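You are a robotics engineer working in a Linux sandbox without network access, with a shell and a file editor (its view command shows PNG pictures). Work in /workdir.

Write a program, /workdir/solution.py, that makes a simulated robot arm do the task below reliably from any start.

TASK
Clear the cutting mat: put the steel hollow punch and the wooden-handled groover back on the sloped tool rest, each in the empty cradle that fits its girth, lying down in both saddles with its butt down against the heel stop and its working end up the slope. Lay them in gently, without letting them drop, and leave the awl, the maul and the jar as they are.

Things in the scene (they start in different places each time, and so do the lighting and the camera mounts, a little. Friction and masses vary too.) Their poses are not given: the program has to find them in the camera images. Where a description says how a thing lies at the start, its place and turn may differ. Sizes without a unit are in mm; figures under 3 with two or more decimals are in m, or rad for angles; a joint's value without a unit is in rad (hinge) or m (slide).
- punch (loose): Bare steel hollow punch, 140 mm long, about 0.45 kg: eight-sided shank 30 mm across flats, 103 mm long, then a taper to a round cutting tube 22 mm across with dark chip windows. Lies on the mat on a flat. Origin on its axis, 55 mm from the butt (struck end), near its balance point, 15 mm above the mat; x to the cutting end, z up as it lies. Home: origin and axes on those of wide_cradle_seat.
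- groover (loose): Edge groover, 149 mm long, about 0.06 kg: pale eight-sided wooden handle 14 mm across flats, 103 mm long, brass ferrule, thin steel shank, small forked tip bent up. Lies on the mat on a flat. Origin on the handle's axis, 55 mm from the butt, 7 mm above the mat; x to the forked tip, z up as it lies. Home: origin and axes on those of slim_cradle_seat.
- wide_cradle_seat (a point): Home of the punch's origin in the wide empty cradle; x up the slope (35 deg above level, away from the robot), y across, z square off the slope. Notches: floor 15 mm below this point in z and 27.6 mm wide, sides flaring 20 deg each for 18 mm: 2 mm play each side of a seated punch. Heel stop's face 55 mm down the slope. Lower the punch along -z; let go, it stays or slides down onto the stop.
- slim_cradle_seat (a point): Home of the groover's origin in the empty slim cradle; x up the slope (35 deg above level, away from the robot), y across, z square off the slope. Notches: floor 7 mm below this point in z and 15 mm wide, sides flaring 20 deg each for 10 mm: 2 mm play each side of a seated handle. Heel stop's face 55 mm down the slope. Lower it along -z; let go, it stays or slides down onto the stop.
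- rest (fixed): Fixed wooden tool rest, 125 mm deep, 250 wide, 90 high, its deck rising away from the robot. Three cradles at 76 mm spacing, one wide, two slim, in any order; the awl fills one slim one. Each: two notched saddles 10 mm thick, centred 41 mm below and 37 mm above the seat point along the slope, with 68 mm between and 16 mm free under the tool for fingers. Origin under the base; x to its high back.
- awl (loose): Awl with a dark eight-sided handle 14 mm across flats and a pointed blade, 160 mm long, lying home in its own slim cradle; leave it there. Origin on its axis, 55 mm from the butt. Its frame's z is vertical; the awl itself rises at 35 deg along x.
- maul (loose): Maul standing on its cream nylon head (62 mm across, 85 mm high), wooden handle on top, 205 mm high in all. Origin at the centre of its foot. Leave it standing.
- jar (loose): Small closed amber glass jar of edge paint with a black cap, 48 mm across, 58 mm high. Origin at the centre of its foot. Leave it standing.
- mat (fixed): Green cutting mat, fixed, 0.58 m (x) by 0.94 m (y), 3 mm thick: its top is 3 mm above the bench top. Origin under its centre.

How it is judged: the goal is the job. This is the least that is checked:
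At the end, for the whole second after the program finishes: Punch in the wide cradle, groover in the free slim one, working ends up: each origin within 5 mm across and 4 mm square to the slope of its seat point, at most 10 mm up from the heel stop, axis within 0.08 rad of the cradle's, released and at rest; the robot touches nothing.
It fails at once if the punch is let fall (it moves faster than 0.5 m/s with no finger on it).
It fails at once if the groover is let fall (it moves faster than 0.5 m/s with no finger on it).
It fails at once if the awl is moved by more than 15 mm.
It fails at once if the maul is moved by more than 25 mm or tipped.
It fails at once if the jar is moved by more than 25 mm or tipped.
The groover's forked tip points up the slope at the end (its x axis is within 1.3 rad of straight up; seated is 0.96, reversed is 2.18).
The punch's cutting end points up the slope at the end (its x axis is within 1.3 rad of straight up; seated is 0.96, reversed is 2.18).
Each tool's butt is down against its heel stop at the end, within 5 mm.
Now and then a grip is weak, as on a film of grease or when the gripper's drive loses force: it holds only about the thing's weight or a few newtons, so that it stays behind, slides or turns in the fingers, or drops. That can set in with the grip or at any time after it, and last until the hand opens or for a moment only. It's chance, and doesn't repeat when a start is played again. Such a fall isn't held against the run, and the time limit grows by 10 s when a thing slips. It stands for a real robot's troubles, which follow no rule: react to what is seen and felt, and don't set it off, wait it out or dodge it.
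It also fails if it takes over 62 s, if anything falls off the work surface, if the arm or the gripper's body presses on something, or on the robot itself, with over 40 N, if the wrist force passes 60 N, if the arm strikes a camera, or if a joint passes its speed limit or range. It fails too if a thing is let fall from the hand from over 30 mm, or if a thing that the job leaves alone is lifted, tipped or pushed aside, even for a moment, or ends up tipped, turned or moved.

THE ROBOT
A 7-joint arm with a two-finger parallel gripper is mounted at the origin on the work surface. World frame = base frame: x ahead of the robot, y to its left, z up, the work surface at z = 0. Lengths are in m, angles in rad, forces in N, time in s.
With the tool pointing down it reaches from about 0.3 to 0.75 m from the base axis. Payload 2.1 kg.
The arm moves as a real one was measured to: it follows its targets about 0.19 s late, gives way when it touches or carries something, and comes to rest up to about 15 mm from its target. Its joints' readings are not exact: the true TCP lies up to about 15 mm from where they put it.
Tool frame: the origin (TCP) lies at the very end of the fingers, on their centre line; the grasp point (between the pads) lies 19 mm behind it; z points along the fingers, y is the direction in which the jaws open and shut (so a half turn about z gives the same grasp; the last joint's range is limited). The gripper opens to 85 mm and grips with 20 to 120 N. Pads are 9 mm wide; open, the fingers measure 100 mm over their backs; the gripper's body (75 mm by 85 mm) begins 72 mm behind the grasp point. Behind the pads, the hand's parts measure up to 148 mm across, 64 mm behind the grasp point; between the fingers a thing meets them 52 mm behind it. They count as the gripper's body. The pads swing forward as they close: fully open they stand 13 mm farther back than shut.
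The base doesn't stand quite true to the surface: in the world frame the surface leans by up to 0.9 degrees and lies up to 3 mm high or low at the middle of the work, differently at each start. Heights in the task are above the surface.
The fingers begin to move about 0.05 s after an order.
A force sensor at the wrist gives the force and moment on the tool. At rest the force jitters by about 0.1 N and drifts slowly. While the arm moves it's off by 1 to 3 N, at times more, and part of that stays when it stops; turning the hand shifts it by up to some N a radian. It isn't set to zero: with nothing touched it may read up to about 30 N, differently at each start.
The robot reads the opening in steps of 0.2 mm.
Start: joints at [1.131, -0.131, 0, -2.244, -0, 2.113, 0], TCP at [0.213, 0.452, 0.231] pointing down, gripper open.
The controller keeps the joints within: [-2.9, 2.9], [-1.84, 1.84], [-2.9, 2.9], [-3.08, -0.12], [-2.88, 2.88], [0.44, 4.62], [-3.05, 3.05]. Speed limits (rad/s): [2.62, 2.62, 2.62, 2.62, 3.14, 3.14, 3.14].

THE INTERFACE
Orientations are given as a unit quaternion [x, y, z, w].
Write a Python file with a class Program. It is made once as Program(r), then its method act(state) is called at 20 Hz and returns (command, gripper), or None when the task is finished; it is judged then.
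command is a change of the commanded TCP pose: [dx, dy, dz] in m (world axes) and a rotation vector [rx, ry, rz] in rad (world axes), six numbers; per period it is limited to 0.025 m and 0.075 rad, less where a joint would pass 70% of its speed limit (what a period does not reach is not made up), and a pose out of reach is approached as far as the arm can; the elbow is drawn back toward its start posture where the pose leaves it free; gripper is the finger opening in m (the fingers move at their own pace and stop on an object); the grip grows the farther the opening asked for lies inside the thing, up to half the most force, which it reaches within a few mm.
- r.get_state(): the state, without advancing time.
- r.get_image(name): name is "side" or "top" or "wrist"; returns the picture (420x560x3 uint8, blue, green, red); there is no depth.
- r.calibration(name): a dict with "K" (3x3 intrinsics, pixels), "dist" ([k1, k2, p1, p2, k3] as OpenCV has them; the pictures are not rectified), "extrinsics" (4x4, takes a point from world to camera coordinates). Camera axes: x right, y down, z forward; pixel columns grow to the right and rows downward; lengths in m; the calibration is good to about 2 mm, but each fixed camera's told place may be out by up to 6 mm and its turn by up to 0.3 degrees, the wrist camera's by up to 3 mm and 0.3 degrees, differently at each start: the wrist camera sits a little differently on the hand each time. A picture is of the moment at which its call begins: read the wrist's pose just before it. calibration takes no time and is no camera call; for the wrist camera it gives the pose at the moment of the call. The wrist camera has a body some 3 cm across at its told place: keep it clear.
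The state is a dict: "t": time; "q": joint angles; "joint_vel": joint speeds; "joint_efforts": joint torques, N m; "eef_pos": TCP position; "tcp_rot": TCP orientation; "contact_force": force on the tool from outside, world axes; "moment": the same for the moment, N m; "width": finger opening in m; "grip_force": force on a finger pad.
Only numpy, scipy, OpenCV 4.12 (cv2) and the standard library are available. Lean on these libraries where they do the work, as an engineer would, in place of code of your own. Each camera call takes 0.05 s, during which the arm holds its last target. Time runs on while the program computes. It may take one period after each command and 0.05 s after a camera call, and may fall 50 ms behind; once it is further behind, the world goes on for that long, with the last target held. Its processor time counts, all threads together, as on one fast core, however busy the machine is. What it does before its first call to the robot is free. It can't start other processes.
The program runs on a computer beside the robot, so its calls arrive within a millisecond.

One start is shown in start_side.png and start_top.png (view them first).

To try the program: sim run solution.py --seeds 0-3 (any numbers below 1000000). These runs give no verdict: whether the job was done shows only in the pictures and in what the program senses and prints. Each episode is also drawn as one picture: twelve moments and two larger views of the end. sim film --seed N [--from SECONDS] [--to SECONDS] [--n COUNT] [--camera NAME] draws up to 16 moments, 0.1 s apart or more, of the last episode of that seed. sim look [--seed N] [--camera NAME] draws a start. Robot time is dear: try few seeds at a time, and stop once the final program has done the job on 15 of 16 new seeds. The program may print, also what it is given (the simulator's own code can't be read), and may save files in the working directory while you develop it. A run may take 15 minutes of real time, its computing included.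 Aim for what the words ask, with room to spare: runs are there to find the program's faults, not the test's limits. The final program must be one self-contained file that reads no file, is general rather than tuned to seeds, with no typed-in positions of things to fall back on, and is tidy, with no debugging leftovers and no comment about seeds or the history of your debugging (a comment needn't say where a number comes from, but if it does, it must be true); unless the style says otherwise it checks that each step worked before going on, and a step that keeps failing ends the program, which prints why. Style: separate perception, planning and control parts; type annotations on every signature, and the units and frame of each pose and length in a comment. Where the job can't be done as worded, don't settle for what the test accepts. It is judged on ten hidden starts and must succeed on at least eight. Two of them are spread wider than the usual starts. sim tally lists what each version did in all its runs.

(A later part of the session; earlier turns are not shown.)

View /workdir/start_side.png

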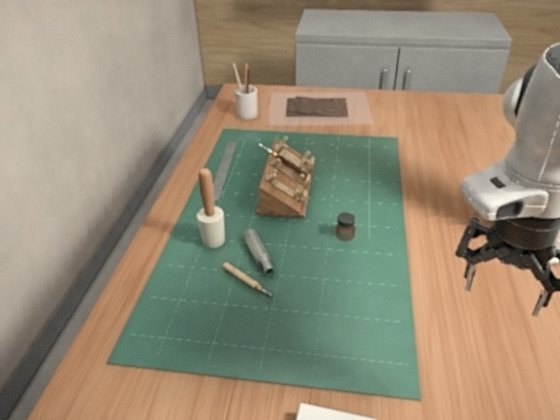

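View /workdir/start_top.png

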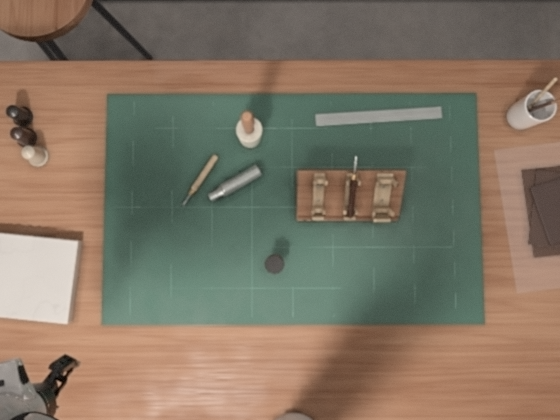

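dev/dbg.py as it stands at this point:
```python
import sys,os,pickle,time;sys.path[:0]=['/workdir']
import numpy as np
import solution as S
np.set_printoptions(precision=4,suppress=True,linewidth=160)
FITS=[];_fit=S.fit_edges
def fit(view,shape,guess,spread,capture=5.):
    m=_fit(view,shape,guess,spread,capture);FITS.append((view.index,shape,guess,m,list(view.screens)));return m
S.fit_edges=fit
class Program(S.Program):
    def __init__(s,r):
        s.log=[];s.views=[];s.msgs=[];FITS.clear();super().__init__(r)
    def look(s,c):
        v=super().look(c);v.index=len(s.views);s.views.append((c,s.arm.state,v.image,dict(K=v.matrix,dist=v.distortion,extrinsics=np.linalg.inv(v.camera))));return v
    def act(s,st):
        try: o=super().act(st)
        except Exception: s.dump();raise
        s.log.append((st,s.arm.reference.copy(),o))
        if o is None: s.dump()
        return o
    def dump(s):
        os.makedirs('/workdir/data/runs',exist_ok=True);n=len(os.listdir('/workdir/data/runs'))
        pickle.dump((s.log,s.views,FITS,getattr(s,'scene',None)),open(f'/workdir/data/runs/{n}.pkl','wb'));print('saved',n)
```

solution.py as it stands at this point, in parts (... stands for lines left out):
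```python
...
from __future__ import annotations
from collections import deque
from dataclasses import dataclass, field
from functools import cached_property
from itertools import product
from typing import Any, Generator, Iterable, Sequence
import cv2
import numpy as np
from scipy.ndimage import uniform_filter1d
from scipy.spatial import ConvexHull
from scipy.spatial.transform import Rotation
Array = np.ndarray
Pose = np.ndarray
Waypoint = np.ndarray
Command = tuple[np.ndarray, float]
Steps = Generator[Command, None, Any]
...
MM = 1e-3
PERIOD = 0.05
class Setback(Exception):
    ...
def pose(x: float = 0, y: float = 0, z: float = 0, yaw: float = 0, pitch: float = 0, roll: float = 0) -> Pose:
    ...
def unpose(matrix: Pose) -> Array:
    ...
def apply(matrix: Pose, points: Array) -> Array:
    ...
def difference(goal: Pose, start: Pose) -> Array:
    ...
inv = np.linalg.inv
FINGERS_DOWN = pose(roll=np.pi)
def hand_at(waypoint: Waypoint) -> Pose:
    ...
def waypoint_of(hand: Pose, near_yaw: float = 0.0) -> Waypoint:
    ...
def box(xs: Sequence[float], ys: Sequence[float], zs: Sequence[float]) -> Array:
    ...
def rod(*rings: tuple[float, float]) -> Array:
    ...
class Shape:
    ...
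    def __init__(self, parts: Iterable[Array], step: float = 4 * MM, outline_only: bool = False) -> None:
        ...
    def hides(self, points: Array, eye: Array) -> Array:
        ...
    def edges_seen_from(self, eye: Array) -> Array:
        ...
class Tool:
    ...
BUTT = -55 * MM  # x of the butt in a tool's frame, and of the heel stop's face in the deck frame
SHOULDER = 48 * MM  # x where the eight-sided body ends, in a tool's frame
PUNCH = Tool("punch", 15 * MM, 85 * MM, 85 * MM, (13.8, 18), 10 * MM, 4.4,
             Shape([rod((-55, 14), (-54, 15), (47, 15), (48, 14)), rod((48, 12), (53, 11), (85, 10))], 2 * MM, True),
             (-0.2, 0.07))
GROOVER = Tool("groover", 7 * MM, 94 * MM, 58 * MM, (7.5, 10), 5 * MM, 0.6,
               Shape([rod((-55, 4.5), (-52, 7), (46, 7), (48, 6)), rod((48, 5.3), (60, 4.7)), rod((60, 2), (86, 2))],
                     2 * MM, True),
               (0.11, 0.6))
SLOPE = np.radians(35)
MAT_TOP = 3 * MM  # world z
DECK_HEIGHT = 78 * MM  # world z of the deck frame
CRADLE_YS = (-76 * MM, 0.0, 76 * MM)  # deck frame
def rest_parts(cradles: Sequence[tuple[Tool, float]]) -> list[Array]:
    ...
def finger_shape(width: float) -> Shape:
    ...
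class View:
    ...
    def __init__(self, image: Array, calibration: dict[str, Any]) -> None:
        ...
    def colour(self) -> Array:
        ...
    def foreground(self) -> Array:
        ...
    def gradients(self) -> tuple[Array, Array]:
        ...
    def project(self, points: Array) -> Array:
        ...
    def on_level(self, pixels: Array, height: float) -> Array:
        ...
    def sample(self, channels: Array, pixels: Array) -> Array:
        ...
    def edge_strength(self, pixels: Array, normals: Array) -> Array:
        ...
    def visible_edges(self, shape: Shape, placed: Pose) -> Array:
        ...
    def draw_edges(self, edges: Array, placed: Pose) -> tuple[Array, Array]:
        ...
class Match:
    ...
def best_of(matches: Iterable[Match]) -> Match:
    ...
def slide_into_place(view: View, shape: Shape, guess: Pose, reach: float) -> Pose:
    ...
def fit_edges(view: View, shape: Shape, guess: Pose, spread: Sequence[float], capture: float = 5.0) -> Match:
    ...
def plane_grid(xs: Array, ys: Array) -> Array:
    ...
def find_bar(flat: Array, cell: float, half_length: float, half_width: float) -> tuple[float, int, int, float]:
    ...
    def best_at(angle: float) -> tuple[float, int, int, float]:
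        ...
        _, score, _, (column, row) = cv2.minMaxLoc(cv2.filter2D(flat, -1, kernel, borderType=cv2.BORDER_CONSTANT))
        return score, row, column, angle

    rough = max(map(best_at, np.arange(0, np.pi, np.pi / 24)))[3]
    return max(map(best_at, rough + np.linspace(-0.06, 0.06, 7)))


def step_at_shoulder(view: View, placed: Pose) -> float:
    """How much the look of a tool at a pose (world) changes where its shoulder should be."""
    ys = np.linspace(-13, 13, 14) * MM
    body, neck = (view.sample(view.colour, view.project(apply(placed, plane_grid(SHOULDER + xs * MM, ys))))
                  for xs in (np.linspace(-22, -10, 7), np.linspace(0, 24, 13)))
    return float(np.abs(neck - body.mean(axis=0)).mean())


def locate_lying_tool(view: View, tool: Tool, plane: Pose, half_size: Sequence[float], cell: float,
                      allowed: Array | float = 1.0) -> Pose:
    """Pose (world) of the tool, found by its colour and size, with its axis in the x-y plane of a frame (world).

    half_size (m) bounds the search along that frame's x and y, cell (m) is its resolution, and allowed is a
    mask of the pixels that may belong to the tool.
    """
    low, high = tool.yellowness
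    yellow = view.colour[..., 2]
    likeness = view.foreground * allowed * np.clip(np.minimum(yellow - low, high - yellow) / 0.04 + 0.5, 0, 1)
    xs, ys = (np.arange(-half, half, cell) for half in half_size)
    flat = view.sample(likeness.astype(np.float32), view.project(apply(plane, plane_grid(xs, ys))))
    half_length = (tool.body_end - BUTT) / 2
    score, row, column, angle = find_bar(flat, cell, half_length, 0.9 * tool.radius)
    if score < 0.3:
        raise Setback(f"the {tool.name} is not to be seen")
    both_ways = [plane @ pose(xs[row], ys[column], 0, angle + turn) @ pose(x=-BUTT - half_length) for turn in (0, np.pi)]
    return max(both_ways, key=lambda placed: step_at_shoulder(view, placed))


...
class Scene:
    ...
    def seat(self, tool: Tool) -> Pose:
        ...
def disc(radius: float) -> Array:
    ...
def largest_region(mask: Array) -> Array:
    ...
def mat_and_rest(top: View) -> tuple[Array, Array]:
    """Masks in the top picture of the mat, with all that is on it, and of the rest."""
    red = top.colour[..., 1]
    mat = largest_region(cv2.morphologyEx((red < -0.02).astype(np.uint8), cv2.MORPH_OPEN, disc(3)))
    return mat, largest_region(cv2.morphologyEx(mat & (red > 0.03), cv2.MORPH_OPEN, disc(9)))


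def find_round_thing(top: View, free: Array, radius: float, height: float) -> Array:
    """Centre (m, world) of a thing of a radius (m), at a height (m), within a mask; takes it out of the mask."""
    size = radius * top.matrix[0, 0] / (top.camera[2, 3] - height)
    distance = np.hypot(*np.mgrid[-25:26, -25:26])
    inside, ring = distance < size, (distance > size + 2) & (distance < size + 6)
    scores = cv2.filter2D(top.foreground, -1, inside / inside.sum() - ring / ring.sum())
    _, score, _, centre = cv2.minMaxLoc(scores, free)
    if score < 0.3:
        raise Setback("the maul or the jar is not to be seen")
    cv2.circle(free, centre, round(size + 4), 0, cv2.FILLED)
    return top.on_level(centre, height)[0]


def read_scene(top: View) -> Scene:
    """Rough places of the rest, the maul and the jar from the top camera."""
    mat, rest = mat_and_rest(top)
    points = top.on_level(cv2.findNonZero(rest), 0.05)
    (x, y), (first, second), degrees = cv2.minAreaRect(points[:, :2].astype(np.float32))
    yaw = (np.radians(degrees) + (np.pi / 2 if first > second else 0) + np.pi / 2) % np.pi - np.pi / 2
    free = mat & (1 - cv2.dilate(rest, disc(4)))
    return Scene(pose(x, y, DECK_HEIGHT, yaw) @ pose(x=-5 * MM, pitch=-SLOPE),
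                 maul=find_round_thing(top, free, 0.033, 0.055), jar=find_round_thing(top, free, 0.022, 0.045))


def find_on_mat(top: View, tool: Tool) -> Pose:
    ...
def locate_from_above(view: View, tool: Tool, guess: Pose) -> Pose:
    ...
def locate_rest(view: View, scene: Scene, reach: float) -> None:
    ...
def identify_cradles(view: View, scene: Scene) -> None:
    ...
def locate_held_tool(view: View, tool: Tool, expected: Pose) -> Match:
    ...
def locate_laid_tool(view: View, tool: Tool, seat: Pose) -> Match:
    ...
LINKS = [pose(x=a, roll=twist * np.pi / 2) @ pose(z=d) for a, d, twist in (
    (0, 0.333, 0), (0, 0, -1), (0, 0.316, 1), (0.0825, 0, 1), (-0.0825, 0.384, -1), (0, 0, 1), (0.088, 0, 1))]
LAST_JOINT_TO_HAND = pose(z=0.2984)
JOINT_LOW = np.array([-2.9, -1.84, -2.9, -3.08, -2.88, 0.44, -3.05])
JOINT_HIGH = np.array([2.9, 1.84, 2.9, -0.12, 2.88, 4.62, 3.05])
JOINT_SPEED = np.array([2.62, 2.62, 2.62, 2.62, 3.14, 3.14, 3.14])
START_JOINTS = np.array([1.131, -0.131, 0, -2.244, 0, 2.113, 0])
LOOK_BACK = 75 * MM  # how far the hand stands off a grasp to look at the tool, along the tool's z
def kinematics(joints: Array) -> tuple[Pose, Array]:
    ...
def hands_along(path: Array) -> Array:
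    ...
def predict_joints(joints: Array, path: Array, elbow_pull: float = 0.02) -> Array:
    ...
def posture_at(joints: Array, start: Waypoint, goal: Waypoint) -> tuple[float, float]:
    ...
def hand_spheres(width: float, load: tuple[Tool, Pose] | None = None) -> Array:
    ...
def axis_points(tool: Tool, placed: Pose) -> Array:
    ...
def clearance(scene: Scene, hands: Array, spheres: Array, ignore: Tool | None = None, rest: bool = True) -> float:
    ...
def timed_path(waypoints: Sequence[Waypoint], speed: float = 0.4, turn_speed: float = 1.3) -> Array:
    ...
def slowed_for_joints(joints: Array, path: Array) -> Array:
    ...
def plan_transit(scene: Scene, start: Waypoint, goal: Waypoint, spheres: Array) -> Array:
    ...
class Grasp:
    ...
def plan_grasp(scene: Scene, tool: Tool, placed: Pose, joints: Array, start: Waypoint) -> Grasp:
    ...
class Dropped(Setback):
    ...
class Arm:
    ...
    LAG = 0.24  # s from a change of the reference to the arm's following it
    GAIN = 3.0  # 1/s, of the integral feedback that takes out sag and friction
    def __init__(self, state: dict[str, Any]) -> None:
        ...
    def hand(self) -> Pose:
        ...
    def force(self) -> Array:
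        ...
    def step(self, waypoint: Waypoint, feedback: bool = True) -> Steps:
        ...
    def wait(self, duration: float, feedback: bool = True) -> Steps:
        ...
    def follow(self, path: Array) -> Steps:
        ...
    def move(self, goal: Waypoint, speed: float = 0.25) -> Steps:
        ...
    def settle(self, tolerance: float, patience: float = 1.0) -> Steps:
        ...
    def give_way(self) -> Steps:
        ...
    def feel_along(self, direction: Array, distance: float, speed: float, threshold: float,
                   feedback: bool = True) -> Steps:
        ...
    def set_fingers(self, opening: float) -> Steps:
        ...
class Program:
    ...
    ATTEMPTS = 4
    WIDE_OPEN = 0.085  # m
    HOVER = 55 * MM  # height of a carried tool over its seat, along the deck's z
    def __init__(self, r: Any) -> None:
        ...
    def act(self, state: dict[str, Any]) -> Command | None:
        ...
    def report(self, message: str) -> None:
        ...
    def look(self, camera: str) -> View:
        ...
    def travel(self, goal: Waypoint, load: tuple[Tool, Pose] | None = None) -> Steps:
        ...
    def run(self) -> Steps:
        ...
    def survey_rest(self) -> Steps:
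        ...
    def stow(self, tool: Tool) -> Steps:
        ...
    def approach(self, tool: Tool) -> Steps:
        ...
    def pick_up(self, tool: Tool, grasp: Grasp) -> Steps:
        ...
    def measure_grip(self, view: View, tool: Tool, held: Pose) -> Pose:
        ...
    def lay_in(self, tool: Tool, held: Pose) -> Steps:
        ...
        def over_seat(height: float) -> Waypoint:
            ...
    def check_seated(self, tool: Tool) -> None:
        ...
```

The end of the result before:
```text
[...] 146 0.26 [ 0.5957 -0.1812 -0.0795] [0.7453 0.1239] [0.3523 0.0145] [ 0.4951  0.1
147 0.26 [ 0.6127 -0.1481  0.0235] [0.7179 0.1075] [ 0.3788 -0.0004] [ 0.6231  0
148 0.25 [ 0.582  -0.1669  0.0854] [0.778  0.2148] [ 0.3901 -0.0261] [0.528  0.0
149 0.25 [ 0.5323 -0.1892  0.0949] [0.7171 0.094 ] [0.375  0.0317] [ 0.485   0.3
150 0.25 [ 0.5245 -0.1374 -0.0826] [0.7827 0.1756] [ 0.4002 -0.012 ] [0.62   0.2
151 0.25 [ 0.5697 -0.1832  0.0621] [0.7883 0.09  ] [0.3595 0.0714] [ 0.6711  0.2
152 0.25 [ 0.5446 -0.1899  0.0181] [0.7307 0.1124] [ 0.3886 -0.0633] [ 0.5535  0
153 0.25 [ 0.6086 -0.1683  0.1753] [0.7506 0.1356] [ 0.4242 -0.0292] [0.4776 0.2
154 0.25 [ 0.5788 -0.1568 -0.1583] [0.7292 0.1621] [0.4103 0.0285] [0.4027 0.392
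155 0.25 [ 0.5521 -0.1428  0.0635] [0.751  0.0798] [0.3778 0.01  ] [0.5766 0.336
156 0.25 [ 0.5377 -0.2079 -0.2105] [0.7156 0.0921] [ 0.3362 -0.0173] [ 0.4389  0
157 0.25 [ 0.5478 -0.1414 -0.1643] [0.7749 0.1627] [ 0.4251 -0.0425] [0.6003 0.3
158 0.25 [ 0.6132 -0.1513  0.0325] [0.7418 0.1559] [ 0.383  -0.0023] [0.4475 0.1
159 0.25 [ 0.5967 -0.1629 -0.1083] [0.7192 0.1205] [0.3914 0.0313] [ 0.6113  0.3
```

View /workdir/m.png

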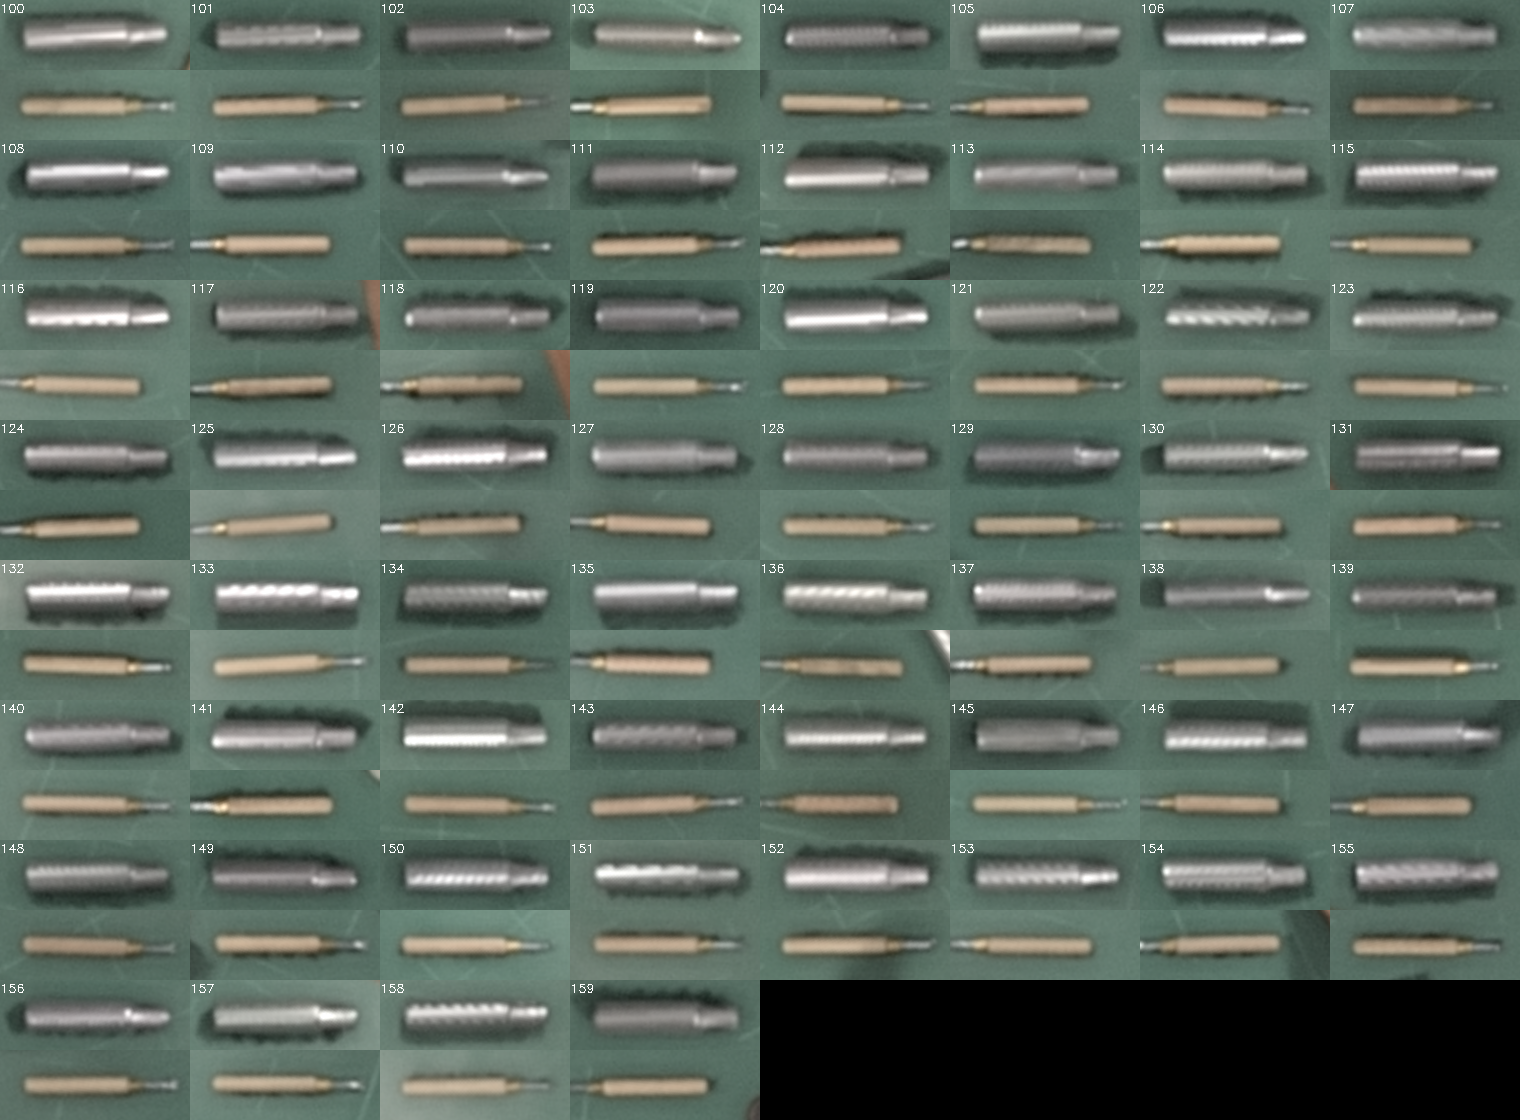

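```bash
cd /workdir; cat > dev/e.py <<'E'
s=open('/workdir/solution.py').read()
def cut(a,b,new):
    global s
    i=s.index(a);j=s.index(b,i) if b else len(s);s=s[:i]+new+s[j:]
def rep(a,b):
    global s
    assert s.count(a)==1,(s.count(a),a);s=s.replace(a,b)
def save(): open('/workdir/solution.py','w').write(s)
E
cat > dev/ed.py <<'E'
from e import *
cut('def step_at_shoulder','def locate_lying_tool','''def sign_of_working_end(view: View, tool: Tool, placed: Pose) -> float:
    """How much it looks as if the tool's working end is where a pose (world) puts it.

    The punch changes its look at the shoulder; the groover's thin shank sticks out past its handle.
    """
    def patch(channels: Array, start: float, stop: float) -> Array:
        grid = plane_grid(np.linspace(start, stop, 12) * MM, np.linspace(-13, 13, 27) * MM)
        return view.sample(channels, view.project(apply(placed, grid)))

    if tool is PUNCH:
        return float(np.abs(patch(view.colour, 48, 72) - patch(view.colour, 26, 38).mean(axis=0)).mean())
    section = patch(view.colour, 67, 84)[..., 1].mean(axis=0)
    return float(section[9:18].max() - max(section[:5].mean(), section[-5:].mean()))


''')
rep("step_at_shoulder(view, placed)","sign_of_working_end(view, tool, placed)")
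rep('''def find_round_thing(top: View, free: Array, radius: float, height: float) -> Array:
    """Centre (m, world) of a thing of a radius (m), at a height (m), within a mask; takes it out of the mask."""''','''def find_round_thing(top: View, likeness: Array, free: Array, radius: float, height: float) -> Array:
    """Centre (m, world) of the best disc of a radius (m), at a height (m), in a likeness map of the top picture.

    It is sought within the mask free, and then taken out of that mask.
    """''')
rep("cv2.filter2D(top.foreground, -1","cv2.filter2D(likeness, -1")
rep('''    return Scene(pose(x, y, DECK_HEIGHT, yaw) @ pose(x=-5 * MM, pitch=-SLOPE),
                 maul=find_round_thing(top, free, 0.033, 0.055), jar=find_round_thing(top, free, 0.022, 0.045))''','''    lightness = top.colour[..., 0] - np.median(top.colour[..., 0][mat > 0])
    maul = find_round_thing(top, top.foreground, free, 0.033, 0.055)
    jar = find_round_thing(top, top.foreground * np.clip(1 - lightness / 0.2, 0, 1), free, 0.022, 0.045)
    return Scene(pose(x, y, DECK_HEIGHT, yaw) @ pose(x=-5 * MM, pitch=-SLOPE), maul, jar)''')
save()
E
python3 dev/ed.py; python3 dev/toptest.py | awk '{print}' | grep -v "\[ *0\.[34][0-9]* *-\?0\.0[0-9]* *\]" ; cp m.png a.png; sim run dev/dbg.py --seeds 0; python3 dev/show.py 0
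```

View /workdir/a.png

View /workdir/m.png

View /workdir/p.png

```text
seed 0: ran (9.17 s, 0.47 s of it while the program computed)
  peaks (forces smoothed over 0.04 s; joint_speed as a share of its limit): {'wrist_N': 18.12, 'joint_speed': 0.36}
  printed:
      7.9 s: touched 0.017503429922863765
      7.9 s: the fingers came down on something
      7.9 s: giving up: the fingers came down on something
    saved 0
seed 0 drawn, picture: /workdir/pics/film_3_0.png
1 run
```

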